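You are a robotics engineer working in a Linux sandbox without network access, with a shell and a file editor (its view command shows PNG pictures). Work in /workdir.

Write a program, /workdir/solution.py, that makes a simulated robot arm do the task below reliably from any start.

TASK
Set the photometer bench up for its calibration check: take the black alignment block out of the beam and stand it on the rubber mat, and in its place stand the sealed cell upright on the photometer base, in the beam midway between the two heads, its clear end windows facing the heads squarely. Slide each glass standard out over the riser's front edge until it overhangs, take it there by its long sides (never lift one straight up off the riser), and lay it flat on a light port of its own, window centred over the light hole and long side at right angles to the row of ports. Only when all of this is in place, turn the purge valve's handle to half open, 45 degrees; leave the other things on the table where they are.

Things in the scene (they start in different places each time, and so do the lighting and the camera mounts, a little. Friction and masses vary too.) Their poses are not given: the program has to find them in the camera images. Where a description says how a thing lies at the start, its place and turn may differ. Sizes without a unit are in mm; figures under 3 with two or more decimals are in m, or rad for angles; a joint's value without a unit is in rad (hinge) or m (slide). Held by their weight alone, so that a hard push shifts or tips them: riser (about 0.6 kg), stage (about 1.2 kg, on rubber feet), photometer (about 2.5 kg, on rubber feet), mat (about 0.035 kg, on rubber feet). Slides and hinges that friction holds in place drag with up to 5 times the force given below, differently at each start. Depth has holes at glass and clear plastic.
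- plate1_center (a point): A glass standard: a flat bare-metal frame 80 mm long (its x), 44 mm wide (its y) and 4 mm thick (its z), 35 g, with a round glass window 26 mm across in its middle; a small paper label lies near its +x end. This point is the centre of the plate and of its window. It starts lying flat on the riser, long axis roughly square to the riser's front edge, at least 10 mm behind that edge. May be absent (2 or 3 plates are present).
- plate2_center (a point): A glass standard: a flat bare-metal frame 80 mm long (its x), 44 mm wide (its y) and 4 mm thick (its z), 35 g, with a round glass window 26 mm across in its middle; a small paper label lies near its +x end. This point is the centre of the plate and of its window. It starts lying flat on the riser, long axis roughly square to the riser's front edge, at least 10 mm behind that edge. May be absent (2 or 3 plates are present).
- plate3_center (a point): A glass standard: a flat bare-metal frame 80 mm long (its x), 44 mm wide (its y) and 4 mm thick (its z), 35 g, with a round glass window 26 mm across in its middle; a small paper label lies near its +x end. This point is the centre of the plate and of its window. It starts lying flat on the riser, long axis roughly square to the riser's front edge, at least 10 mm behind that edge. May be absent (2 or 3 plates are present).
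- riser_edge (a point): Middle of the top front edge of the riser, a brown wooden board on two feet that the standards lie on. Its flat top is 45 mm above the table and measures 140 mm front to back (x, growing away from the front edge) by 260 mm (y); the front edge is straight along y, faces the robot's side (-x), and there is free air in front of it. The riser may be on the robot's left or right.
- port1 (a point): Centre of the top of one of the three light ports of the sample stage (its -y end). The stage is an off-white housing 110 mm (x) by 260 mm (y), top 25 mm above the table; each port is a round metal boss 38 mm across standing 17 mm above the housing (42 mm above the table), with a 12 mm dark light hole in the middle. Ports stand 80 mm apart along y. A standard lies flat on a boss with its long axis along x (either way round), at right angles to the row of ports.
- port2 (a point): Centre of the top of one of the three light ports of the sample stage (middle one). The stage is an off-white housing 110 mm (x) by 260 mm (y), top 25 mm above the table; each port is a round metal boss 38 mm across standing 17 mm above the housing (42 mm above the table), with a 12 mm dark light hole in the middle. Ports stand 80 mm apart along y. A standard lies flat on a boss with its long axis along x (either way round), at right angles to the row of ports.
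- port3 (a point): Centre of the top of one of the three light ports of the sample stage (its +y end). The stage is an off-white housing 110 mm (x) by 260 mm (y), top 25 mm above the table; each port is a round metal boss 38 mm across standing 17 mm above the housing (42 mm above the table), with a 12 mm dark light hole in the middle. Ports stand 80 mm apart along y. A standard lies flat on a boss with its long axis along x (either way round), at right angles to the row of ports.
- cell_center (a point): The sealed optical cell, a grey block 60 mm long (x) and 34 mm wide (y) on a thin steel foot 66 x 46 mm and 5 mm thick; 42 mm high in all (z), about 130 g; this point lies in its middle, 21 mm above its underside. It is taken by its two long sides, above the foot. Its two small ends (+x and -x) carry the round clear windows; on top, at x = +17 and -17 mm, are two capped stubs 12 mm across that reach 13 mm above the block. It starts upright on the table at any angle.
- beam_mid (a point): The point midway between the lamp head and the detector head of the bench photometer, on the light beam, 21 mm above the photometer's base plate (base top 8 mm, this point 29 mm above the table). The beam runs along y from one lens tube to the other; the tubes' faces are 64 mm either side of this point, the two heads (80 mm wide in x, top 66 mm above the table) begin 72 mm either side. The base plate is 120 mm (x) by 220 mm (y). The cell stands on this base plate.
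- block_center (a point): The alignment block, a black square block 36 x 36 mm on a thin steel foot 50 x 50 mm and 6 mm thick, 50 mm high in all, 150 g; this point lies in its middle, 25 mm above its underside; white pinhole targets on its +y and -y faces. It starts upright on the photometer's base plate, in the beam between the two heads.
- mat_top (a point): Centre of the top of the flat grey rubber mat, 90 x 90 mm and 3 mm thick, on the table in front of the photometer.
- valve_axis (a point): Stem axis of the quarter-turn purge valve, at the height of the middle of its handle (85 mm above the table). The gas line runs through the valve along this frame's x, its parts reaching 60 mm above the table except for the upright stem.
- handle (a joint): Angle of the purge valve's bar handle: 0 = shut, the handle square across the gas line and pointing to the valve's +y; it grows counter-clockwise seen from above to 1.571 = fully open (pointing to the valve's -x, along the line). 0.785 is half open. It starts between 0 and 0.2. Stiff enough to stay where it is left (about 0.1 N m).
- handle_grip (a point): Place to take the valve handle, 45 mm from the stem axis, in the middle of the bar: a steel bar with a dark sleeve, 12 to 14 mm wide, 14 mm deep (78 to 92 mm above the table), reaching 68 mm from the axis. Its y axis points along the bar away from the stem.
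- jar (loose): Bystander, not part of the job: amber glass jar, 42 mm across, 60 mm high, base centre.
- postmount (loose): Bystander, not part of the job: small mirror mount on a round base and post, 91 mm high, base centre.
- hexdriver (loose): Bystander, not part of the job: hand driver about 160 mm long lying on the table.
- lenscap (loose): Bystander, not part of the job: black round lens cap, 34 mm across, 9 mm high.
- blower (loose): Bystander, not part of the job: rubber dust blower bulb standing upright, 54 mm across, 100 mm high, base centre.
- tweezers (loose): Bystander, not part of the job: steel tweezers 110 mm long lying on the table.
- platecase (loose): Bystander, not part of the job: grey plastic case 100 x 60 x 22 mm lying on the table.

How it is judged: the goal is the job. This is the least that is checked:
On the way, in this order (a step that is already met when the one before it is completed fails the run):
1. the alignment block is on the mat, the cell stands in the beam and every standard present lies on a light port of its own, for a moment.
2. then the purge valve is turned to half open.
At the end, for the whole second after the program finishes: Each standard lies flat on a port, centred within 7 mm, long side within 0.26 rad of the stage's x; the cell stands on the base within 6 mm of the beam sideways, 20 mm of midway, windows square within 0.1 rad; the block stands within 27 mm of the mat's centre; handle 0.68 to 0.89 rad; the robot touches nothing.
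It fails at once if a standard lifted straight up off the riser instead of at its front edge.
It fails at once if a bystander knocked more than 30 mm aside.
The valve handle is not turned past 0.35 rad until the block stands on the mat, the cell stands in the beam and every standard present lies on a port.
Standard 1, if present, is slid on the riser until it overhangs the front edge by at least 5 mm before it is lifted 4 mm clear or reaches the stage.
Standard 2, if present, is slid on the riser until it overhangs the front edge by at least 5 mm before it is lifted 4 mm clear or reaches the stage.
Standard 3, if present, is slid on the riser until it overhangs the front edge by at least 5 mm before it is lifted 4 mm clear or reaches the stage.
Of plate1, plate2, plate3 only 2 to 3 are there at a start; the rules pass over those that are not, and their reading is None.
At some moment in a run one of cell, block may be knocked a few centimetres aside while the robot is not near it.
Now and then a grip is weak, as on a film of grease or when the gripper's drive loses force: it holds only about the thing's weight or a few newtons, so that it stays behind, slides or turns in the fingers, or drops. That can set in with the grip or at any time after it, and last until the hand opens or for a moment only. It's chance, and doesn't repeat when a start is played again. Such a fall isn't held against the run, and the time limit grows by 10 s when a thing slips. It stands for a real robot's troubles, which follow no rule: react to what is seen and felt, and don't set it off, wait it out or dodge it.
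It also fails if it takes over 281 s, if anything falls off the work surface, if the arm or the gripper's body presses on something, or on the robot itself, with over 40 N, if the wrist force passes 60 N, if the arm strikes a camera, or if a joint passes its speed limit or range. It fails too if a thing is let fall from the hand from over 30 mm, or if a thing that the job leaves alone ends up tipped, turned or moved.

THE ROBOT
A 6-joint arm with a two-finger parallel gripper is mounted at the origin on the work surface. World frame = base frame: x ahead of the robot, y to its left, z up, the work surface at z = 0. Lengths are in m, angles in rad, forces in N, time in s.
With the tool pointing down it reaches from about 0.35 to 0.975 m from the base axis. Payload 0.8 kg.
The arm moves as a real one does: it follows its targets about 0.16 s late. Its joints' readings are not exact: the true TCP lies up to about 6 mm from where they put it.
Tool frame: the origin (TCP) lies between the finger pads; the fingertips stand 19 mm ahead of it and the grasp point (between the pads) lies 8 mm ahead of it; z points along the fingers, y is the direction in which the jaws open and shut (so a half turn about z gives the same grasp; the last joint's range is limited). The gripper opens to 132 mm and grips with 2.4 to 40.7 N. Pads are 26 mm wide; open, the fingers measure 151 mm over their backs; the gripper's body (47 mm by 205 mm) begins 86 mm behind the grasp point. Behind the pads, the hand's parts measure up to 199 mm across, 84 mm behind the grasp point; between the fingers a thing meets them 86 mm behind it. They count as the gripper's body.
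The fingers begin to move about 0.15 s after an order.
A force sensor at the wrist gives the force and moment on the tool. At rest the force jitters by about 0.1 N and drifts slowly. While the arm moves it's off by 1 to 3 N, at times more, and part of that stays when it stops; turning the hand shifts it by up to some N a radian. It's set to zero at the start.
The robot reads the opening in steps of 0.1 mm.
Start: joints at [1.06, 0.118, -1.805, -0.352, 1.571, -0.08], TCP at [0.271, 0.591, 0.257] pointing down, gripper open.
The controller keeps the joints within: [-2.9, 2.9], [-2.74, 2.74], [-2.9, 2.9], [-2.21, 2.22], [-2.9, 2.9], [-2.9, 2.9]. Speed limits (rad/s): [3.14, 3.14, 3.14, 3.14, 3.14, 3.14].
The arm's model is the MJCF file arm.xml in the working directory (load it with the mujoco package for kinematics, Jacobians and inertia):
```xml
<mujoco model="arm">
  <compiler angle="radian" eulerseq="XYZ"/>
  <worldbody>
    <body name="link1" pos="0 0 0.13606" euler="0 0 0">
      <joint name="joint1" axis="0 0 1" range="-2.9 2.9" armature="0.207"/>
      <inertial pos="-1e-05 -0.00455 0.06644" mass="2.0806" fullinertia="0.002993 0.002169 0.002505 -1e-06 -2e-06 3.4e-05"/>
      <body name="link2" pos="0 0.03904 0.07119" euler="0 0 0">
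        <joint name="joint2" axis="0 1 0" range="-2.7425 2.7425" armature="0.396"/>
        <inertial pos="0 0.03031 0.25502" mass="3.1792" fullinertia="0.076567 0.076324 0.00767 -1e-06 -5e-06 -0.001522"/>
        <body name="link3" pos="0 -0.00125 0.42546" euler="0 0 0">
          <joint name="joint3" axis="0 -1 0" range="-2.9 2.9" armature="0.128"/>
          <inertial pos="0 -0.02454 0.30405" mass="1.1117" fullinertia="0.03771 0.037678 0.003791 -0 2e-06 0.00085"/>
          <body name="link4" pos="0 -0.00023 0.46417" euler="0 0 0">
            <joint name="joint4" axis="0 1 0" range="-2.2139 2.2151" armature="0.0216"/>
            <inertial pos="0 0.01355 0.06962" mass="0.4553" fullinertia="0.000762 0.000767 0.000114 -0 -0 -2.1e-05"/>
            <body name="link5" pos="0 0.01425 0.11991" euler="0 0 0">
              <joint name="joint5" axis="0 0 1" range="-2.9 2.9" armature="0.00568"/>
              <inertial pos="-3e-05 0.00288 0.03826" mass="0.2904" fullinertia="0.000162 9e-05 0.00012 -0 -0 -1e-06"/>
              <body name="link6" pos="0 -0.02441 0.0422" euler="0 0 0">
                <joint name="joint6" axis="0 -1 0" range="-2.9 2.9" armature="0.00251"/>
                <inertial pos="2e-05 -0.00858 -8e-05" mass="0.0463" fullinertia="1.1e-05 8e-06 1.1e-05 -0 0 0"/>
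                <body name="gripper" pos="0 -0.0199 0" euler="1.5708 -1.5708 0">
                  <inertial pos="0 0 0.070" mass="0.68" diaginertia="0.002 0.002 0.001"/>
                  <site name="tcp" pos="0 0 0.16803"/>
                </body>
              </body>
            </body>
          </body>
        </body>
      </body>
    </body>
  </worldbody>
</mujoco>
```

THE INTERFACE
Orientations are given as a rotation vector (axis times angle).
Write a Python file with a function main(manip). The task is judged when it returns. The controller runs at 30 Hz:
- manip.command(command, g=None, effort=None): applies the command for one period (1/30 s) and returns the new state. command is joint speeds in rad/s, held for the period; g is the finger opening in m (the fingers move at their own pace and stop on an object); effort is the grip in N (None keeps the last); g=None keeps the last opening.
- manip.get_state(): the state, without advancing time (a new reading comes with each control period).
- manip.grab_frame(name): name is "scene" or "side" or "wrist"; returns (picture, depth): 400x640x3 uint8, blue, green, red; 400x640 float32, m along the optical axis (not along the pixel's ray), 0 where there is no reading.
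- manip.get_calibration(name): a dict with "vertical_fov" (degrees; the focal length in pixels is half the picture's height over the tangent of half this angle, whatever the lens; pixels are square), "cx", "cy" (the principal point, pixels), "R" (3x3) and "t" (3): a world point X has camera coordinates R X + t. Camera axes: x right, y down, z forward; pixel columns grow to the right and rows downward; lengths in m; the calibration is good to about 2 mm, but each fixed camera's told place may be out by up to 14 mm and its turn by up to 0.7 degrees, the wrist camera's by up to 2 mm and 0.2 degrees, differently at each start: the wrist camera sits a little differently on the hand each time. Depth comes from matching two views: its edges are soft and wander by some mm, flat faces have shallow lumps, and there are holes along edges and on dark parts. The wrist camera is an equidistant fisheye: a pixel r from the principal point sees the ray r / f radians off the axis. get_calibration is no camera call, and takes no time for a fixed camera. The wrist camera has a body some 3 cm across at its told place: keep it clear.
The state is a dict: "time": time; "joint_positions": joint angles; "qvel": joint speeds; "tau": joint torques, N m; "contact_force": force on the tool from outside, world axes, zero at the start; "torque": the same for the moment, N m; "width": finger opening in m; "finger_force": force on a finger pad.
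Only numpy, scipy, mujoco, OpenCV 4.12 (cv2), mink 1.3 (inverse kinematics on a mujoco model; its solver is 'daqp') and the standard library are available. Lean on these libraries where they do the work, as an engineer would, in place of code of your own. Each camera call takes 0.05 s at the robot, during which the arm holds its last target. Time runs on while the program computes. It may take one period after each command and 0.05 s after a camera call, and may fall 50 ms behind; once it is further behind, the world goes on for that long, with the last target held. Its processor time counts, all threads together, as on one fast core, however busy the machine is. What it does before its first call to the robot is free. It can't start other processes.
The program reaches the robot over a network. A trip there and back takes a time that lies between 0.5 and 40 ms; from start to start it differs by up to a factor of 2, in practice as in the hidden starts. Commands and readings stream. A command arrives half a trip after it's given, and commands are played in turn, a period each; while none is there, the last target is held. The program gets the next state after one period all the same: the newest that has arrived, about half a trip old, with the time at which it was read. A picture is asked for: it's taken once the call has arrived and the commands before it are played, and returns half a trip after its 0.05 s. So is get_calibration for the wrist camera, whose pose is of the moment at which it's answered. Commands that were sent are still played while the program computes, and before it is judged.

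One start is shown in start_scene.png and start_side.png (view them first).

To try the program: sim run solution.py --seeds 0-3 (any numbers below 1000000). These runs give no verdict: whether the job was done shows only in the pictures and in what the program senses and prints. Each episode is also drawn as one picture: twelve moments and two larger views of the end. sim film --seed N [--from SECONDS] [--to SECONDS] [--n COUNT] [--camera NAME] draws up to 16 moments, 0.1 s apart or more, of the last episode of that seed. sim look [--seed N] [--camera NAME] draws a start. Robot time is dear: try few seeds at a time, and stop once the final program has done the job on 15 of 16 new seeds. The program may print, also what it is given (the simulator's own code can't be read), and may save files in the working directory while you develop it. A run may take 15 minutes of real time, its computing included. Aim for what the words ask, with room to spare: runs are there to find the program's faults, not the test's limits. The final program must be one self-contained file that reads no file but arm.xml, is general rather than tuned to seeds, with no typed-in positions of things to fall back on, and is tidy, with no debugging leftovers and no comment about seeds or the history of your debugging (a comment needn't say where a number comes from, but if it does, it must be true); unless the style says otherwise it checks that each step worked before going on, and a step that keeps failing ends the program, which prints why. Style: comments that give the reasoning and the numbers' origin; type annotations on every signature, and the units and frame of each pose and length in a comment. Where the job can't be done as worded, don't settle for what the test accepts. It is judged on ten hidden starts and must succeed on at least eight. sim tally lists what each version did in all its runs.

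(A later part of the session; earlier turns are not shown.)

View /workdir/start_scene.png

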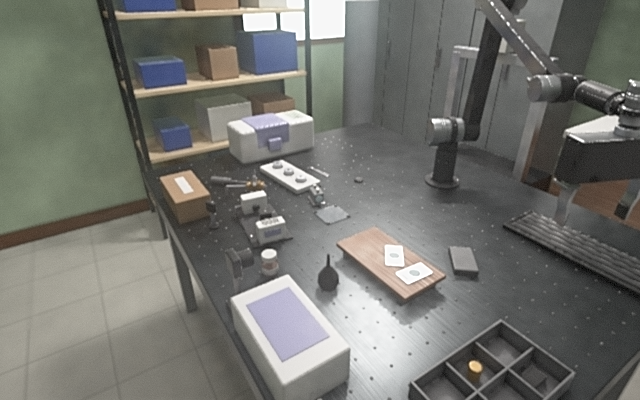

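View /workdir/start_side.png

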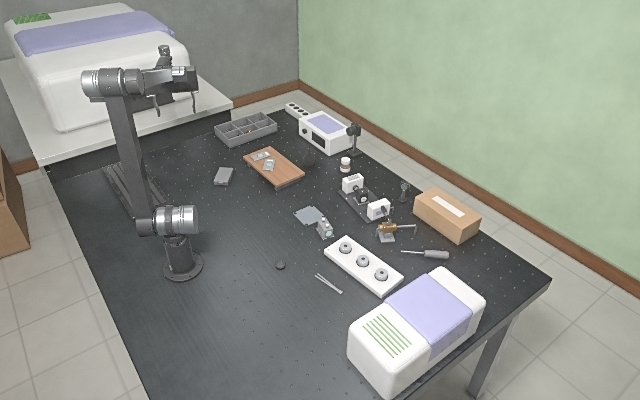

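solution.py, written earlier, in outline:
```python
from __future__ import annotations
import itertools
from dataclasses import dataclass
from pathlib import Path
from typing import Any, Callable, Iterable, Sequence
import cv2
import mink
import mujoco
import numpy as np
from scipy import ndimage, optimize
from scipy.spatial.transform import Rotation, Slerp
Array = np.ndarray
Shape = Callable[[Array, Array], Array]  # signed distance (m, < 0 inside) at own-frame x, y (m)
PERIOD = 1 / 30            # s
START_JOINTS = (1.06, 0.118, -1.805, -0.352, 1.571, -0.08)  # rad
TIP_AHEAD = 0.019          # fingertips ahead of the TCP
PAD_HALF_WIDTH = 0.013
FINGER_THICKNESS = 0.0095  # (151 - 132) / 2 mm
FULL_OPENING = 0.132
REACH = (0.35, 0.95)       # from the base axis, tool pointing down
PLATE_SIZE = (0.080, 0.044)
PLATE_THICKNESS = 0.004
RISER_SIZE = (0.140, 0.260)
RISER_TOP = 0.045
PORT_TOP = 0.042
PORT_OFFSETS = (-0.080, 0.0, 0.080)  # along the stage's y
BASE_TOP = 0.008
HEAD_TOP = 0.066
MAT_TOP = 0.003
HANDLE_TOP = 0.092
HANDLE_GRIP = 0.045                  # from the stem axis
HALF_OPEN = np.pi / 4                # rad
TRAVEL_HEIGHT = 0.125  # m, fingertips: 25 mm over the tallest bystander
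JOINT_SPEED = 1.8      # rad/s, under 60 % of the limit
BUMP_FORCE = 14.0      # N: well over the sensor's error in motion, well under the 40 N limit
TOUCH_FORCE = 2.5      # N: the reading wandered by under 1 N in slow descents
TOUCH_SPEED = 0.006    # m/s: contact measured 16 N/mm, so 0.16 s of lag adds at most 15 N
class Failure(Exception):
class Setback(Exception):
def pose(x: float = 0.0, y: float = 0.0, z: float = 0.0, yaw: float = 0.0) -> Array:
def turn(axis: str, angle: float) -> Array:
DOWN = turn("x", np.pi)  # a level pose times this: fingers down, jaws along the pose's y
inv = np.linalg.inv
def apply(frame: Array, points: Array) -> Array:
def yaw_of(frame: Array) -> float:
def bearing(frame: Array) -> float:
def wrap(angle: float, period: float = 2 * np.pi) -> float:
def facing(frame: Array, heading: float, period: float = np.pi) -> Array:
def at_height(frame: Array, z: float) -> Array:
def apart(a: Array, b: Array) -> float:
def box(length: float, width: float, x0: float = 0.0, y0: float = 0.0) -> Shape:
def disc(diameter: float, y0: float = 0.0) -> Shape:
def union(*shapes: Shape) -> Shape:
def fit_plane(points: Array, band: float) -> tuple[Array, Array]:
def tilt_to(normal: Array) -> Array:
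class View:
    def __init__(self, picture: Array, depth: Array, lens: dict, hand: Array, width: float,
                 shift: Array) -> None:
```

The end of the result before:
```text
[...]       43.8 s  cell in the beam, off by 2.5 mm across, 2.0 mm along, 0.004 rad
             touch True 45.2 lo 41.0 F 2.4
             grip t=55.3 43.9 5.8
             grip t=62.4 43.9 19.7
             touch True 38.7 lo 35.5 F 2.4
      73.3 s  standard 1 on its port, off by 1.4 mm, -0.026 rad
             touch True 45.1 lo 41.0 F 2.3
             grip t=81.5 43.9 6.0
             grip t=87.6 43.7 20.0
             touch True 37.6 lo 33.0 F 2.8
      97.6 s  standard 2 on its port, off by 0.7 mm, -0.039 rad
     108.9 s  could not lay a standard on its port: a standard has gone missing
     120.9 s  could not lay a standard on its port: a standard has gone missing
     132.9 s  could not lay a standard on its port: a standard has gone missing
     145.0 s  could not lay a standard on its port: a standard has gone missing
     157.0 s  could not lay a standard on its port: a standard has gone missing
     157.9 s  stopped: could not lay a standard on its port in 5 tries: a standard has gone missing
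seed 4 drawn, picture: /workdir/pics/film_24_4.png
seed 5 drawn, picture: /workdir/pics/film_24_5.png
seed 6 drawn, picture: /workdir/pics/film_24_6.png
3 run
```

```bash
cd /workdir; rm dev/data/r_159*; ls -la dev/data/r_*; cat > dev/ld.py <<'E'
import sys,glob,pickle; sys.path.insert(0,'/workdir')
from solution import *
import mujoco
np.set_printoptions(suppress=True,precision=4,linewidth=170)
_m=mujoco.MjModel.from_xml_path('/workdir/arm.xml'); _d=mujoco.MjData(_m)
def tip(q):
    _d.qpos[:]=q; mujoco.mj_kinematics(_m,_d); T=np.eye(4); T[:3,:3]=_d.site_xmat[0].reshape(3,3); T[:3,3]=_d.site_xpos[0]; return T@pose(z=.019)
def load(tag):
    l,v=pickle.load(open('/workdir/dev/data/r_%s.pkl'%tag,'rb'))
    out=[]
    for t,a in v:
        a=list(a)
        if a[0].ndim==1: a[0]=cv2.imdecode(a[0],1); a[1]=cv2.imdecode(a[1],-1).astype(np.float32)/2e4
        out.append((t,a))
    return l,out
E
cat > dev/t3.py <<'E'
from ld import *
l,v=load('16117477'); print([round(t,1) for t,a in v])
qt=np.array(START_JOINTS)+np.cumsum(l[:,12:18],0)/30
ims=[]
for t,a in v:
    V=View(*a); i=np.searchsorted(l[:,0],t); e=tip(l[i,6:12])[:3,3]-tip(qt[i])[:3,3]
    print(round(t,1),'err',(e*1000).round(1),'lev dz',round((V.hand[2,3]-a[3][2,3])*1000,1),end=' ')
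    if a[4]<.05:
        x,y,z=V.in_hand.transpose(2,0,1); b=V.solid&(np.hypot(x-.005,y)<.018)&(abs(z)<.03)
        p=fit_plate(V,np.median(V.points[b],0),.04); h=inv(V.hand)@facing(p,0); print(h[:3,3],Rotation.from_matrix((DOWN@h)[:3,:3]).as_euler('xyz'),np.median(z[b]),end=''); ims.append(a[0])
    print()
for i in np.where((l[:,0]>62.5)&(l[:,0]<66))[0][::2]: print(l[i,:6],tip(l[i,6:12])[:3,3],tip(qt[i])[2,3].round(4))
ims+= [a[0] for t,a in v if 116<t<118]
cv2.imwrite('a.png',cv2.resize(np.vstack([np.hstack(ims[:2]),np.hstack(ims[2:4])]),None,fx=1.4,fy=1.4))
E
cd dev; python3 t3.py
```

View /workdir/dev/a.png

View /workdir/pics/film_24_4.png

```text
-rw-r--r-- 1 agent agent 67108864 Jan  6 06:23 dev/data/r_16117448.pkl
-rw-r--r-- 1 agent agent 57957850 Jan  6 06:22 dev/data/r_16117477.pkl
-rw-r--r-- 1 agent agent 67108864 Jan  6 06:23 dev/data/r_16117997.pkl
[1.6, 2.9, 4.3, 5.6, 7.0, 15.9, 17.4, 26.0, 27.5, 29.1, 40.5, 42.8, 45.9, 54.3, 61.1, 67.5, 70.6, 78.8, 85.9, 92.0, 95.2, 103.5, 110.7, 117.0, 118.8, 120.2, 121.6, 130.2, 131.9, 138.6, 140.4, 141.9]
1.6 err [ 0.8 -0.9  0. ] lev dz 5.6 
2.9 err [-1.3  1.3 -0.5] lev dz 5.4 
4.3 err [-0.1  0.9  0.1] lev dz 5.6 
5.6 err [-0.1  0.1  0.2] lev dz 5.6 
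7.0 err [0.3 0.5 0.2] lev dz 5.6 
15.9 err [1.1 1.3 0.9] lev dz 5.4 
17.4 err [-0.9  0.6 -0.4] lev dz 5.3 
26.0 err [0.9 0.2 0.8] lev dz 5.3 
27.5 err [-1.   1.9 -0.3] lev dz 5.3 
29.1 err [0.9 0.9 0.9] lev dz 5.3 
40.5 err [0.4 0.6 0.5] lev dz 5.6 
42.8 err [-0.1  0.1  1. ] lev dz 5.6 
45.9 err [-0.3  0.1 -0. ] lev dz 5.2 
54.3 err [ 0.9 -1.3  0. ] lev dz 5.2 
61.1 err [-0.1  0.   0. ] lev dz 5.3 [ 0.0253 -0.0012 -0.0034] [-0.0052  0.0111 -0.0397] -0.0036304295
67.5 err [-1.3 -2.7  0.8] lev dz 5.4 
70.6 err [-0.3  0.1 -0. ] lev dz 5.2 
78.8 err [-0.3  0.1 -0.3] lev dz 5.1 
85.9 err [-0.6 -0.1 -0.1] lev dz 5.2 [ 0.0252 -0.0006 -0.0034] [-0.0063  0.0096 -0.0316] -0.0035949275
92.0 err [ 0.2 -0.4  0.4] lev dz 5.2 
95.2 err [-0.1 -0.1 -0. ] lev dz 5.2 
103.5 err [0.3 0.7 0.7] lev dz 5.4 
110.7 err [ 0.8 -0.1  0.6] lev dz 5.3 [ 0.0252 -0.0008 -0.0033] [-0.0073  0.0096 -0.0383] -0.0035376996
117.0 err [0.3 0.9 0.2] lev dz 5.2 
118.8 err [ 1.  -0.3  1.5] lev dz 5.2 
120.2 err [-0.9  1.7 -0.7] lev dz 5.2 
121.6 err [ 0.9 -2.6  0.2] lev dz 5.5 
130.2 err [0.6 0.6 0.9] lev dz 5.8 
131.9 err [ 0.4 -0.   0.5] lev dz 5.5 
138.6 err [-0.   2.7  0.9] lev dz 5.7 
140.4 err [ 0.5 -0.1  0.7] lev dz 5.1 
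141.9 err [-1.1  1.7 -0.5] lev dz 5.3 
[62.5333  0.0437 19.9928  0.1532  1.1557 -2.1098] [ 0.3906 -0.4007  0.0534] 0.0463
[62.6     0.0437 19.993   0.3358  1.112  -1.5697] [ 0.3904 -0.4005  0.0499] 0.0458
[62.6667  0.0437 19.9933 -0.0376  1.2265 -1.4892] [ 0.3904 -0.4005  0.048 ] 0.0458
[62.7333  0.0437 19.9931 -0.2143  0.9109 -1.3975] [ 0.3904 -0.4005  0.0471] 0.0458
[62.8     0.0437 19.993  -0.2462  0.8784 -1.1556] [ 0.3905 -0.4006  0.0468] 0.0458
[62.8667  0.0437 19.9931 -0.1309  0.8456 -1.1419] [ 0.3904 -0.4005  0.0466] 0.0458
[62.9333  0.0437 19.993  -0.0113  0.7494 -1.1493] [ 0.3904 -0.4004  0.0464] 0.0458
[63.      0.0437 19.9929 -0.1282  0.6421 -1.1754] [ 0.3903 -0.4004  0.0463] 0.0454
[63.0667  0.0437 19.9931 -0.1225  0.5251 -1.2024] [ 0.3903 -0.4004  0.0462] 0.045
[63.1333  0.0437 19.9931 -0.0232  0.7698 -1.0307] [ 0.3903 -0.4003  0.0458] 0.0446
[63.2     0.0437 19.9928  0.1109  0.8771 -0.9909] [ 0.3902 -0.4002  0.0453] 0.0442
[63.2667  0.0437 19.993  -0.0992  1.0457 -1.1299] [ 0.3902 -0.4002  0.0449] 0.0438
[63.3333  0.0437 19.9929 -0.0374  0.5343 -1.0438] [ 0.3901 -0.4002  0.0445] 0.0434
[63.4     0.0437 19.9931 -0.0015  0.7952 -1.2596] [ 0.3902 -0.4001  0.0441] 0.043
[63.4667  0.0437 19.9929 -0.1768  0.8102 -1.2322] [ 0.3901 -0.4001  0.0436] 0.0426
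[63.5333  0.0437 19.9928  0.0123  0.8858 -1.0254] [ 0.3901 -0.4001  0.0432] 0.0422
[63.6     0.0437 19.9931 -0.2212  0.9455 -1.1642] [ 0.3901 -0.4001  0.0428] 0.0418
[63.6667  0.0437 19.9932 -0.0174  0.9731 -1.0354] [ 0.3901 -0.4001  0.0424] 0.0414
[63.7333  0.0437 19.9932  0.0545  0.7749 -1.2337] [ 0.3901 -0.4001  0.042 ] 0.041
[63.8     0.0437 19.9927  0.2211  0.6175 -1.2117] [ 0.3901 -0.4001  0.0416] 0.0406
[63.8667  0.0437 19.993   0.0422  0.6278 -1.2509] [ 0.3901 -0.4001  0.0412] 0.0402
[63.9333  0.0437 19.9931  0.2122  0.5917 -0.8404] [ 0.3901 -0.4001  0.0408] 0.0398
[64.      0.0437 19.9928 -0.0392  0.6591 -0.8937] [ 0.3901 -0.4001  0.0404] 0.0394
[64.0667  0.0437 19.9925 -0.2191  0.6446 -1.3725] [ 0.3902 -0.4001  0.04  ] 0.039
[64.1333  0.0437 19.9931 -0.1188  0.8876 -1.2504] [ 0.3902 -0.4001  0.0396] 0.0386
[64.2     0.0437 19.9931  0.0989  0.6954 -1.3687] [ 0.3902 -0.4001  0.0392] 0.0382
[64.2667  0.0437 19.993  -0.2137  0.681  -1.4825] [ 0.3902 -0.4001  0.0388] 0.0378
[64.3333  0.0437 19.9932  0.2225  0.8223 -1.1039] [ 0.3902 -0.4001  0.0384] 0.0374
[64.4     0.0437 19.9929  0.2193  0.8062 -1.5036] [ 0.3902 -0.4001  0.038 ] 0.037
[64.4667  0.0437 19.9932  0.2376  0.6471 -1.6206] [ 0.3902 -0.4001  0.0376] 0.0366
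[64.5333  0.0437 19.9928  0.2847  0.9529 -1.0376] [ 0.3902 -0.4001  0.0372] 0.0362
[64.6     0.0437 19.9928  0.0119  1.0649 -1.2407] [ 0.3902 -0.4001  0.0368] 0.0358
[64.6667  0.0437 19.9932 -0.0757  0.8772 -1.4447] [ 0.3902 -0.4001  0.0364] 0.0354
[64.7333  0.0437 19.9931 -0.0238  1.0472 -1.2708] [ 0.3902 -0.4001  0.036 ] 0.035
[64.8     0.0437 19.9929  0.1063  0.8788 -1.1293] [ 0.3902 -0.4001  0.0356] 0.0346
[64.8667  0.0437 19.9926  0.0688  0.9631 -1.256 ] [ 0.3902 -0.4001  0.0352] 0.0342
[64.9333  0.0437 19.9926  0.1956  0.9233 -1.4984] [ 0.3902 -0.4001  0.0348] 0.0338
[65.      0.0437 19.9931 -0.0379  0.9917 -1.5331] [ 0.3902 -0.4001  0.0344] 0.0334
[65.0667  0.0437 19.9908 -0.5213  1.1699 -1.0317] [ 0.3903 -0.4002  0.0342] 0.033
[65.1333  0.0437 19.9918 -0.925   1.433   0.2316] [ 0.3905 -0.4004  0.0342] 0.0326
[65.2     0.0437 19.9913 -0.9942  2.1004  1.4903] [ 0.3907 -0.4006  0.0341] 0.0341
[65.2667  0.0437 19.9907 -1.2038  2.2956  2.0528] [ 0.3907 -0.4006  0.0341] 0.0341
[65.3333  0.0437 19.9911 -1.2987  2.2629  1.9967] [ 0.3907 -0.4006  0.0341] 0.0341
[65.4     0.0437 19.9906 -1.4816  2.4786  1.904 ] [ 0.3907 -0.4006  0.0341] 0.0341
[65.4667  0.0437 19.9907 -1.2748  2.1069  1.8358] [ 0.3907 -0.4006  0.0341] 0.0341
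[65.5333  0.0437 19.9914 -0.9036  1.8121  1.7548] [ 0.3907 -0.4006  0.0341] 0.0341
[65.6     0.0482  0.      0.6861  0.7048 -1.7692] [ 0.3903 -0.4002  0.0335] 0.0341
[65.6667  0.0554  0.     -0.7528  0.8384 -1.8004] [ 0.3894 -0.3993  0.0325] 0.0341
[65.7333  0.0573  0.     -0.6832  0.8622 -0.8717] [ 0.3897 -0.3995  0.0328] 0.0341
[65.8     0.0579  0.      0.0007  1.1217 -0.7815] [ 0.3897 -0.3996  0.0329] 0.0341
[65.8667  0.058   0.     -0.1786  1.2373 -1.2294] [ 0.3895 -0.3992  0.0325] 0.0341
[65.9333  0.058   0.     -0.2092  1.0878 -1.0972] [ 0.3897 -0.3995  0.0329] 0.0342
```

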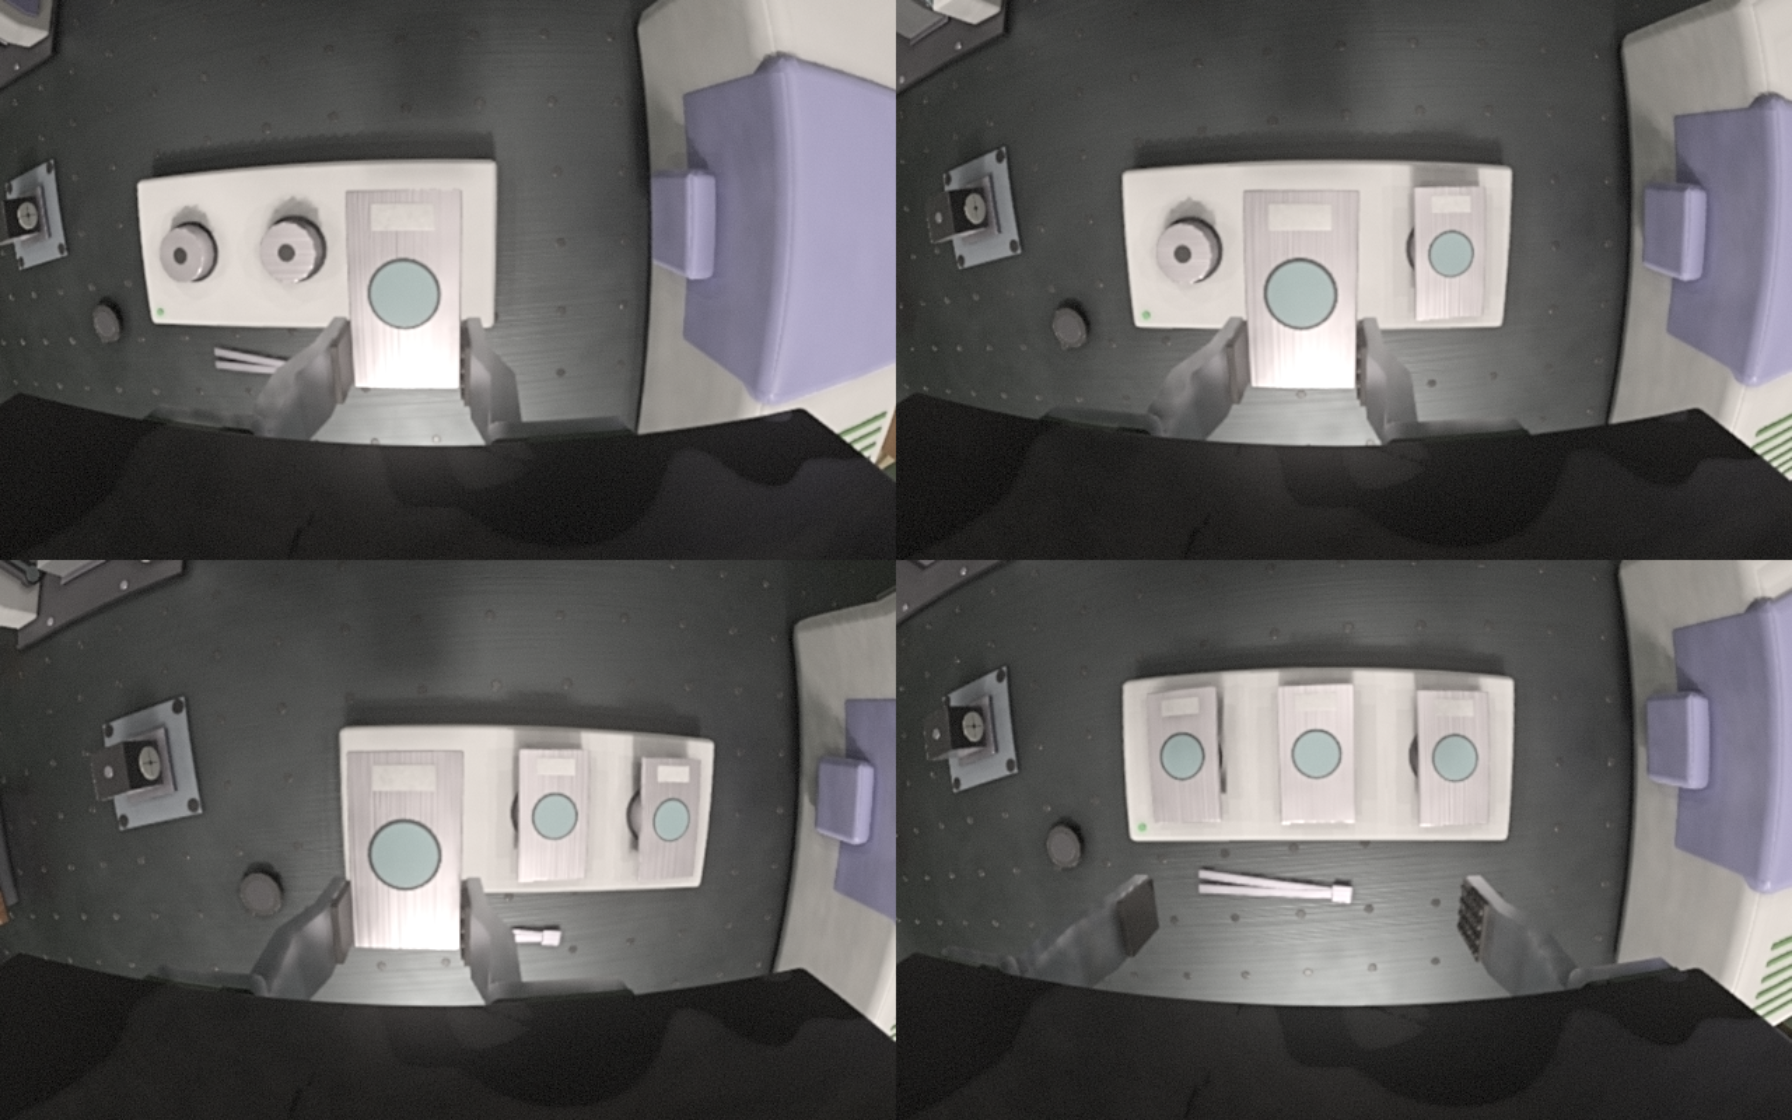

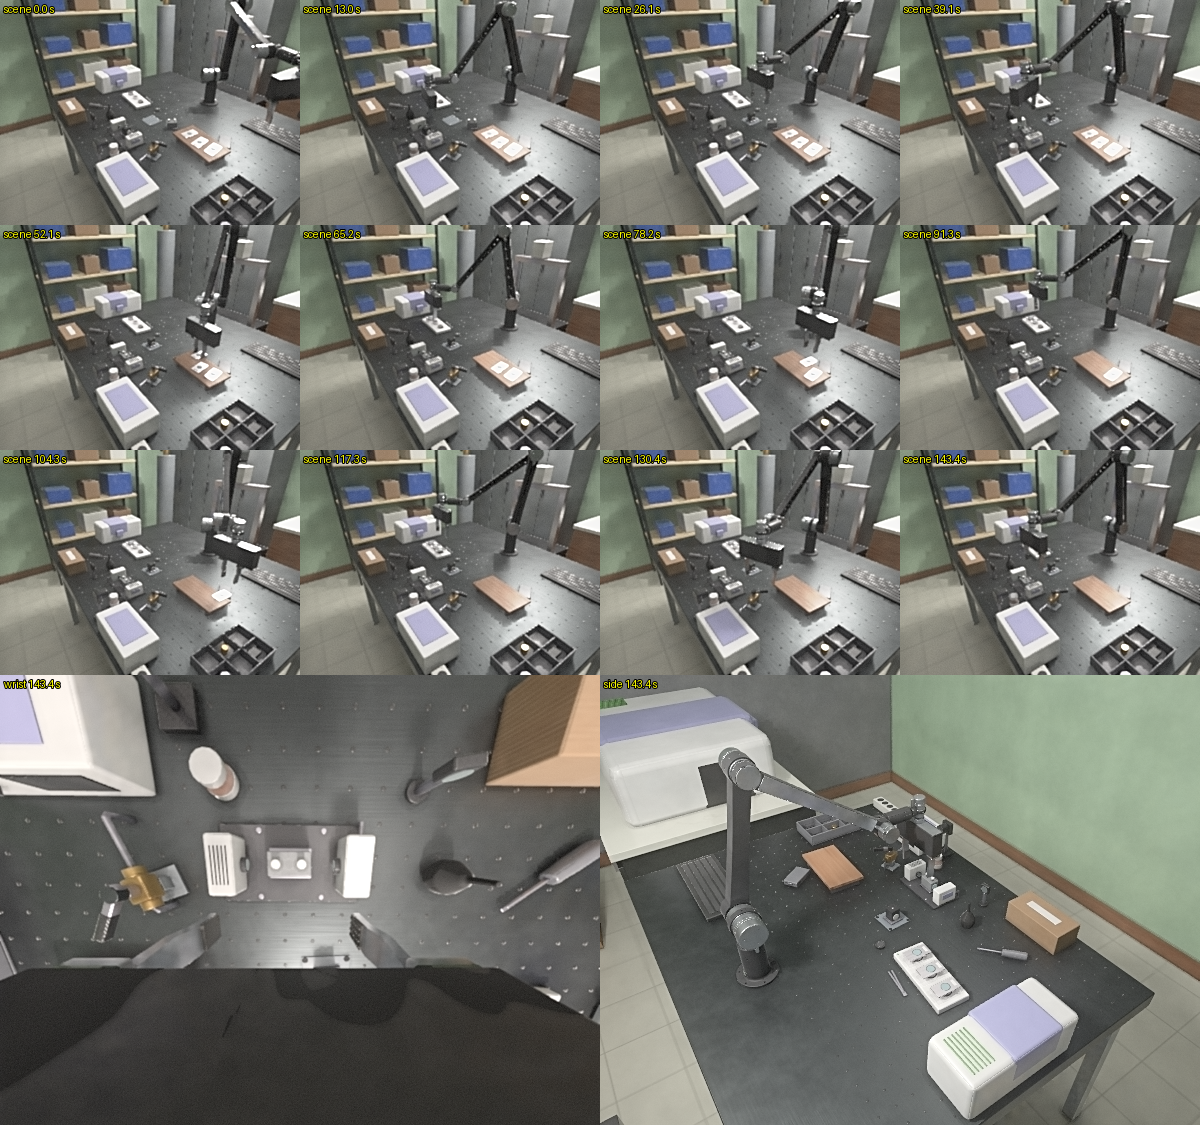

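```bash
cd /workdir/dev; cat > t4.py <<'E'
from ld import *
l,v=load('16117477')
qt=np.array(START_JOINTS)+np.cumsum(l[:,12:18],0)/30
def show(a,b,st):
  print()
  for i in np.where((l[:,0]>a)&(l[:,0]<b))[0][::st]:
    A,B=tip(l[i,6:12]),tip(qt[i]); print(l[i,:6].round(4),(A[:3,3]*1000).round(1),((A-B)[:3,3]*1000).round(1),round(yaw_of(A)-yaw_of(B),3))
show(36,40.7,4); show(50,53,3); show(124.5,129,4); show(66.8,67.7,1)
E
python3 t4.py
```

```text

[36.025   0.0339 24.9772  1.5866  1.2607 -2.4624] [694.4  36.9  31.6] [ 0.3 -0.   1.1] -0.0
[36.1583  0.0339 24.9768  1.5115  1.3009 -2.7911] [694.3  36.9  30.8] [ 0.2 -0.1  1.1] -0.0
[36.2917  0.0339 24.9769  1.5927  1.4356 -2.3657] [694.3  36.9  30. ] [ 0.2 -0.   1. ] -0.0
[36.425   0.0339 24.9771  1.3895  1.048  -2.544 ] [694.3  36.9  29.2] [ 0.2 -0.   1. ] -0.0
[36.5583  0.0339 24.9806  1.1607  1.4751 -1.457 ] [694.7  36.8  28.9] [ 0.6 -0.2  1.5] -0.001
[36.6917  0.0339 24.9819  1.0346  1.412  -0.7288] [695.3  36.6  28.8] [ 1.2 -0.4  2.3] -0.0
[36.825   0.0339 24.9854  1.1859  1.412   0.3162] [695.8  36.5  28.8] [ 1.7 -0.5 -0. ] -0.0
[36.9583  0.0339 24.9832  1.5885  1.2178 -0.0068] [695.8  36.5  28.8] [ 1.7 -0.5  0. ] 0.0
[37.0917  0.0339 19.9871  1.8365  1.1683  0.4115] [695.6  36.6  28.8] [ 1.5 -0.3 -0. ] 0.009
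[37.225   0.0437  0.      0.8065  1.5552 -2.351 ] [693.2  38.9  26.5] [-0.9  1.9 -2.3] 0.003
[37.3583  0.0514  0.      1.4723  1.2496 -0.8848] [693.   39.2  26.4] [-1.1  2.2 -2.4] 0.002
[37.4917  0.052   0.      1.3499  1.0528 -1.1982] [692.1  38.4  25.6] [-2.   1.4 -3.2] 0.001
[37.625   0.052   0.      1.878   1.4899 -1.0931] [692.6  38.1  26.1] [-1.5  1.1 -8.8] 0.0
[37.7583  0.052   0.      2.7178  1.4609 -1.6508] [689.9  37.5  30.7] [ -4.2   0.5 -31. ] -0.0
[37.8917  0.052   0.      0.779   0.8822 -2.1706] [687.4  37.   52.6] [ -6.7   0.  -44.4] -0.001
[38.025   0.052   0.      1.0082  1.9156 -1.939 ] [689.6  37.1  86.3] [ -4.5   0.1 -32.3] -0.001
[38.1583  0.052   0.      0.8445  1.2835 -0.4075] [691.2  37.1 110.3] [ -2.9   0.1 -11.2] -0.001
[38.2917  0.0528  0.      1.3925  1.2535 -0.8722] [691.1  36.9 116.5] [-2.7 -0.1 -5. ] -0.008
[38.425   0.0743  0.      1.8728  1.4205 -0.9684] [691.6  36.8 118.3] [-1.  -0.2 -3.3] -0.033
[38.5583  0.1014  0.      1.1302  1.8924 -1.3751] [691.7  36.7 120.1] [ 1.8 -0.3 -1.4] -0.07
[38.6917  0.127   0.      0.4062  0.6578 -1.0519] [692.2  36.6 123.7] [ 6.4 -0.3  2.2] -0.118
[38.825   0.1317  0.      0.094   1.2863 -0.9829] [690.8  36.7 126.9] [10.3 -0.2  5.4] -0.164
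[38.9583  0.132   0.      0.8039  0.8265 -1.0559] [685.2  36.8 126.4] [11.3  0.   4.9] -0.199
[39.0917  0.132   0.      1.9828  1.4352 -1.115 ] [679.1  37.  126.7] [12.3  0.2  5.2] -0.221
[39.225   0.132   0.     -0.1636  2.4197 -0.6989] [672.   37.1 126.7] [12.5  0.4  5.2] -0.228
[39.3583  0.132   0.     -0.3392  1.9615 -0.5512] [664.9  37.2 126.8] [12.3  0.6  5.3] -0.217
[39.4917  0.132   0.      0.4009  0.6871 -1.251 ] [658.1  37.4 126.9] [11.5  0.8  5.4] -0.188
[39.625   0.132   0.      1.2895  1.9361 -1.7063] [652.1  37.6 127. ] [10.2  1.   5.5] -0.153
[39.7583  0.132   0.     -0.4486  2.18   -1.7384] [647.2  37.6 127. ] [8.7 1.1 5.5] -0.111
[39.8917  0.132   0.     -0.4404  1.5384 -1.4827] [643.7  37.7 127.1] [7.1 1.2 5.6] -0.068
[40.025   0.132   0.     -0.082   0.8581 -1.2405] [641.5  37.8 127.1] [5.7 1.3 5.6] -0.029
[40.1583  0.132   0.     -0.1924  0.605  -0.9092] [639.7  37.8 126. ] [3.9 1.3 4.5] -0.006
[40.2917  0.132   0.     -0.1942  0.3843 -0.8902] [637.4  37.8 123.4] [1.6 1.3 1.9] 0.0
[40.425   0.132   0.     -0.1592  0.7878 -0.8456] [636.6  37.6 122.5] [0.8 1.1 1. ] 0.001
[40.6083  0.132   0.     -0.0119  0.6353 -0.879 ] [636.1  36.8 121.9] [0.3 0.4 0.4] 0.0

[50.0333  0.053   1.0662 -0.6568  0.3053  1.1734] [438.5 254.4  41.5] [ 0.9  0.1 -0.1] 0.0
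[50.1333  0.053   1.2727 -0.9138  0.1568  1.4009] [438.4 254.4  41.5] [ 0.9  0.1 -0. ] 0.001
[50.2333  0.053   1.379  -0.5542  0.2691  1.6244] [438.4 254.4  41.5] [ 0.9  0.1 -0.3] 0.001
[50.3333  0.053   1.5218 -0.444   0.5405  1.8451] [438.4 254.4  41.6] [ 0.9  0.1 -0.7] 0.001
[50.4333  0.053   1.6293  0.0817  0.6763  1.9859] [438.4 254.4  41.6] [ 0.9  0.1 -0.8] 0.0
[50.5333  0.053   1.4782  0.7432  0.6778  1.9672] [438.3 254.5  41.6] [ 0.7  0.1 -0.8] 0.005
[50.6333  0.0439  9.1655  0.0204 -0.6256  1.1157] [438.2 253.   41.5] [ 0.7 -1.3 -0.9] 0.007
[50.7333  0.0439  6.0812 -0.2624  1.0914  0.774 ] [438.5 253.   41.7] [ 1.  -1.3 -0.7] -0.001
[50.8333  0.0439  5.7409  0.9799  1.42   -0.219 ] [438.4 253.   41.7] [ 0.8 -1.4 -0.6] -0.001
[50.9333  0.0439  5.6787  0.9132  1.3546 -0.4555] [438.1 252.8  41.7] [ 1.2 -1.6 -0.7] -0.002
[51.0333  0.0439  5.5387  1.193   1.0219 -0.5105] [437.5 252.4  41.6] [ 2.9 -2.1 -0.7] -0.003
[51.1333  0.0439  5.3764  0.8822  1.3477 -1.1715] [435.8 252.2  41.6] [ 5.6 -2.6 -0.8] -0.005
[51.2333  0.0439  5.2289  0.6625  1.3639 -0.9233] [431.9 252.6  41.5] [ 8.3 -2.6 -0.8] -0.006
[51.3333  0.0439  5.1396  0.1128  1.1039 -0.3709] [425.8 253.7  41.6] [10.5 -2.  -0.8] -0.006
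[51.4333  0.0439  5.0553  0.7374  1.4539 -1.4334] [418.  254.9  41.6] [11.8 -1.4 -0.7] -0.005
[51.5333  0.0439  4.9996  0.4576  1.5363 -1.3848] [409.3 256.   41.7] [12.1 -0.9 -0.7] -0.005
[51.6333  0.0439  4.9994  0.316   0.8074 -1.6799] [400.3 256.8  41.8] [11.4 -0.6 -0.6] -0.004
[51.7333  0.0439  4.9995  0.1236  0.4128 -1.0425] [392.2 257.5  42.1] [ 9.9 -0.3 -0.3] -0.003
[51.8333  0.0439  4.9995 -0.2982  0.7923 -0.7536] [385.2 258.1  42.3] [ 7.4 -0.  -0. ] -0.002
[51.9333  0.0439  4.9995 -0.4495  1.4738 -1.2057] [379.9 258.6  42.4] [4.4 0.4 0.1] -0.001
[52.0333  0.0439  4.9994  0.6737  1.1109 -1.1748] [376.4 259.3  42.5] [1.5 1.1 0.2] 0.002
[52.1333  0.0439  4.9994  0.1253  1.0106 -1.4188] [374.6 260.1  42.5] [-0.4  1.8  0.2] 0.004
[52.2333  0.0439  4.9994  0.0923  0.9035 -1.4577] [373.9 260.7  42.5] [-1.1  2.4  0.2] 0.004
[52.3333  0.0436 19.9994  0.0444  0.8322 -1.4204] [373.9 260.4  42.5] [-1.1  2.2  0.2] 0.004
[52.4333  0.0443  0.     -0.0993  0.841  -1.2086] [373.9 260.3  42.5] [-1.1  2.   0.1] 0.004
[52.5333  0.0518  0.      0.0164  0.9371 -1.2962] [374.3 260.2  42.8] [-0.6  1.9  0.5] 0.003
[52.6333  0.0528  0.     -0.1436  0.6377 -1.1812] [374.5 259.5  42.6] [-0.5  1.3  0.3] 0.002
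[52.7333  0.053   0.     -0.0936  0.6102 -0.8037] [375.  259.2  42.8] [0.  0.9 0.4] 0.001
[52.8333  0.053   0.      0.1878  0.8994 -0.8607] [375.1 258.8  42.6] [ 0.1  0.5 -0.8] 0.001
[52.9333  0.053   0.      0.1185  0.9095 -1.3809] [375.  258.4  43.5] [  0.1   0.1 -11.1] -0.0

[124.5167   0.036    0.       0.8396   2.132   -1.6879] [640.9 286.9  92.2] [ 2.1  0.8 16.7] -0.0
[124.65     0.036    0.       1.1395   1.3371  -2.3164] [639.4 286.3  78.2] [0.6 0.2 6.6] -0.0
[124.7833   0.036    0.       0.7309   1.0936  -1.3809] [639.2 286.2  73.1] [0.4 0.1 1.6] -0.0
[124.9167   0.0262   0.       0.8436   1.5355  -0.9905] [639.6 286.3  72.7] [0.8 0.3 1.1] -0.0
[125.05     0.012   24.9709  -7.0075  -1.9777   4.3883] [638.  285.3  71.9] [-0.9 -0.7  0.3] -0.006
[125.1833   0.012   24.9905  -6.9563  -1.846    5.9631] [638.  285.3  71.8] [-0.9 -0.7  0.3] -0.006
[125.3167   0.012   24.9875  -6.5663  -1.5852   5.7486] [638.  285.3  71.8] [-0.8 -0.7  0.3] -0.007
[125.45     0.012   24.9888  -6.6147  -1.5748   6.0182] [638.  285.3  71.8] [-0.5 -0.5  0.3] -0.015
[125.5833   0.012   25.0169  -6.3903  -1.3174   6.4566] [638.  285.3  71.8] [ 0.2 -0.1  0.3] -0.03
[125.7167   0.0121  25.2083  -5.8381  -0.9759   7.266 ] [638.  285.3  71.8] [1.3 0.6 0.2] -0.052
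[125.85     0.0123  25.6043  -7.6616  -1.2732  10.3623] [637.5 285.1  71.7] [2.5 1.4 0.2] -0.072
[125.9833   0.0123  25.6292  -7.6685  -0.7822  10.3346] [636.  284.2  71.7] [2.9 1.9 0.2] -0.085
[126.1167   0.0123  25.6136  -7.9536  -1.5101   9.9069] [634.1 283.   71.7] [3.2 2.4 0.2] -0.094
[126.25     0.0122  25.5902  -7.3134  -1.7442  10.7242] [632.  281.4  71.7] [3.2 2.9 0.2] -0.101
[126.3833   0.0122  25.5623  -7.3217  -1.9402  10.2964] [629.7 279.5  71.7] [3.1 3.3 0.2] -0.103
[126.5167   0.0122  25.53    -8.7552  -1.5217  10.0054] [627.6 277.4  71.7] [2.8 3.5 0.2] -0.101
[126.65     0.0122  25.4969  -7.3789  -1.7342   9.7667] [625.6 275.3  71.7] [2.4 3.5 0.2] -0.095
[126.7833   0.0122  25.4628  -8.8972  -1.4843  10.2998] [624.  273.2  71.7] [2.  3.3 0.2] -0.085
[126.9167   0.0122  25.4313  -7.795   -1.5984  10.8358] [622.6 271.3  71.7] [1.6 3.  0.2] -0.073
[127.05     0.0122  25.4044  -8.9636  -1.2619  10.4492] [621.7 269.8  71.7] [1.2 2.6 0.2] -0.059
[127.1833   0.0122  25.3838  -8.6673  -1.5872   9.9662] [621.  268.7  71.7] [0.8 2.1 0.2] -0.045
[127.3167   0.0122  25.3714  -9.0734  -1.8333  10.1983] [620.6 268.   71.7] [0.5 1.6 0.2] -0.034
[127.45     0.0122  25.3656  -8.7902  -1.6793  10.7176] [620.5 267.7  71.7] [0.4 1.4 0.2] -0.027
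[127.5833   0.0122  25.3651  -8.9774  -1.7854  10.5868] [620.4 267.7  71.7] [0.4 1.3 0.2] -0.025
[127.7167   0.0122  25.3653  -8.771   -1.7264  10.5928] [620.4 267.6  71.7] [0.4 1.3 0.2] -0.025
[127.85     0.0122  20.4456  -8.9315  -1.7624  10.4727] [620.4 267.6  71.7] [0.4 1.3 0.2] -0.022
[127.9833   0.028    0.      -0.6397   0.8346  -1.7512] [618.9 266.8  68.9] [-1.2  0.4 -2.6] 0.002
[128.1167   0.0355   0.       1.2101   1.721   -1.2704] [619.6 268.3  70. ] [-0.5  1.9 -1.5] 0.003
[128.25     0.036    0.       1.4441   1.1914  -0.5643] [619.7 267.8  69.6] [-0.4  1.4 -1.9] 0.002
[128.3833   0.036    0.      -0.3152   1.0562  -0.8438] [619.3 266.8  69. ] [-0.8  0.4 -3.6] 0.001
[128.5167   0.036    0.       0.628    1.1873  -0.8316] [619.2 266.2  71.6] [ -0.9  -0.2 -18.3] 0.001
[128.65     0.036    0.       0.199    0.6607  -2.3323] [615.1 264.5  83.2] [ -5.   -1.9 -31.1] 0.0
[128.7833   0.036    0.      -0.7316   1.294   -0.8671] [617.2 265.3 106.4] [ -2.9  -1.1 -15.1] 0.0
[128.9167   0.036    0.       0.2998   1.3912  -0.0249] [618.7 265.8 118. ] [-1.3  0.1 -3.5] -0.015

[66.8333  0.087   0.      0.1886  0.0868 -0.4101] [ 385.9 -386.   126. ] [ 12.4 -37.3   4.5] 0.012
[66.8667  0.0938  0.     -1.0011 -0.1177 -0.7673] [ 383.9 -378.9  126. ] [ 13.  -38.6   4.4] 0.013
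[66.9     0.1006  0.     -0.1136 -0.7127 -1.7141] [ 380.9 -371.1  125.2] [ 12.5 -38.3   3.7] 0.013
[66.9333  0.1074  0.      0.1232  0.0657 -1.5796] [ 378.  -362.9  124.6] [ 11.6 -36.5   3.1] 0.013
[66.9667  0.1142  0.     -0.0105  0.0276 -2.1986] [ 375.9 -354.8  124.6] [ 11.1 -33.3   3. ] 0.012
[67.      0.1212  0.      0.2324  0.4912 -1.3589] [ 374.  -347.2  124.9] [ 10.3 -29.2   3.4] 0.011
[67.0333  0.1266  0.     -0.1233  0.2358 -1.758 ] [ 372.4 -340.1  125.3] [  9.4 -24.2   3.8] 0.011
[67.0667  0.1294  0.      0.1864  0.137  -0.6556] [ 371.2 -333.4  125.5] [  8.5 -18.3   4. ] 0.011
[67.1     0.1307  0.      0.3018  0.2523  0.1768] [ 370.8 -327.1  125.4] [  8.2 -12.1   3.9] 0.013
[67.1333  0.1314  0.     -0.4565  1.1012 -0.5562] [ 371.2 -321.2  125.3] [ 8.5 -6.3  3.8] 0.016
[67.1667  0.1317  0.      0.9128  2.4289 -0.9209] [ 373.4 -315.3  125.2] [10.7 -0.3  3.6] 0.016
[67.2     0.1319  0.      0.4083  1.122  -0.8526] [ 370.2 -315.8  124.8] [ 7.6 -0.8  3.3] 0.008
[67.2333  0.1319  0.     -1.7921  0.5541 -1.4066] [ 365.9 -317.9  124.6] [ 3.3 -2.9  3.1] 0.003
[67.2667  0.132   0.     -0.2929  0.714  -1.0566] [ 365.  -317.6  124.2] [ 2.4 -2.7  2.7] -0.0
[67.3     0.132   0.      0.1264  1.1752 -1.4525] [ 365.5 -316.5  123.9] [ 2.8 -1.6  2.4] -0.004
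[67.3333  0.132   0.      0.525   1.4212 -1.6884] [ 364.5 -316.8  123.5] [ 1.8 -1.8  2. ] -0.006
[67.3667  0.132   0.      0.1182  0.9064 -1.256 ] [ 362.3 -318.2  123.2] [-0.4 -3.2  1.7] -0.007
[67.4     0.132   0.     -0.5958  0.454  -1.6583] [ 360.8 -319.1  122.9] [-1.9 -4.1  1.4] -0.007
[67.4333  0.132   0.     -0.1346  1.0376 -1.7703] [ 361.3 -318.4  122.6] [-1.4 -3.4  1.1] -0.009
[67.4667  0.132   0.     -0.1063  1.4985 -1.6809] [ 361.3 -318.1  122.4] [-1.4 -3.1  0.9] -0.009
[67.5     0.132   0.     -0.1379  1.4731 -1.276 ] [ 361.4 -317.6  122.3] [-1.3 -2.7  0.8] -0.008
[67.5833  0.132   0.     -0.6697  0.9484 -1.1953] [ 362.4 -316.2  121.9] [-0.3 -1.2  0.4] -0.006
[67.6167  0.132   0.      0.0904  1.0981 -1.0493] [ 362.7 -315.7  121.8] [ 0.1 -0.8  0.3] -0.005
[67.65    0.132   0.      0.1399  1.165  -0.8156] [ 362.9 -315.4  121.7] [ 0.2 -0.6  0.2] -0.004
[67.6833  0.132   0.      0.2507  1.0013 -1.0642] [ 363.  -315.3  121.7] [ 0.3 -0.7  0.2] -0.004
```

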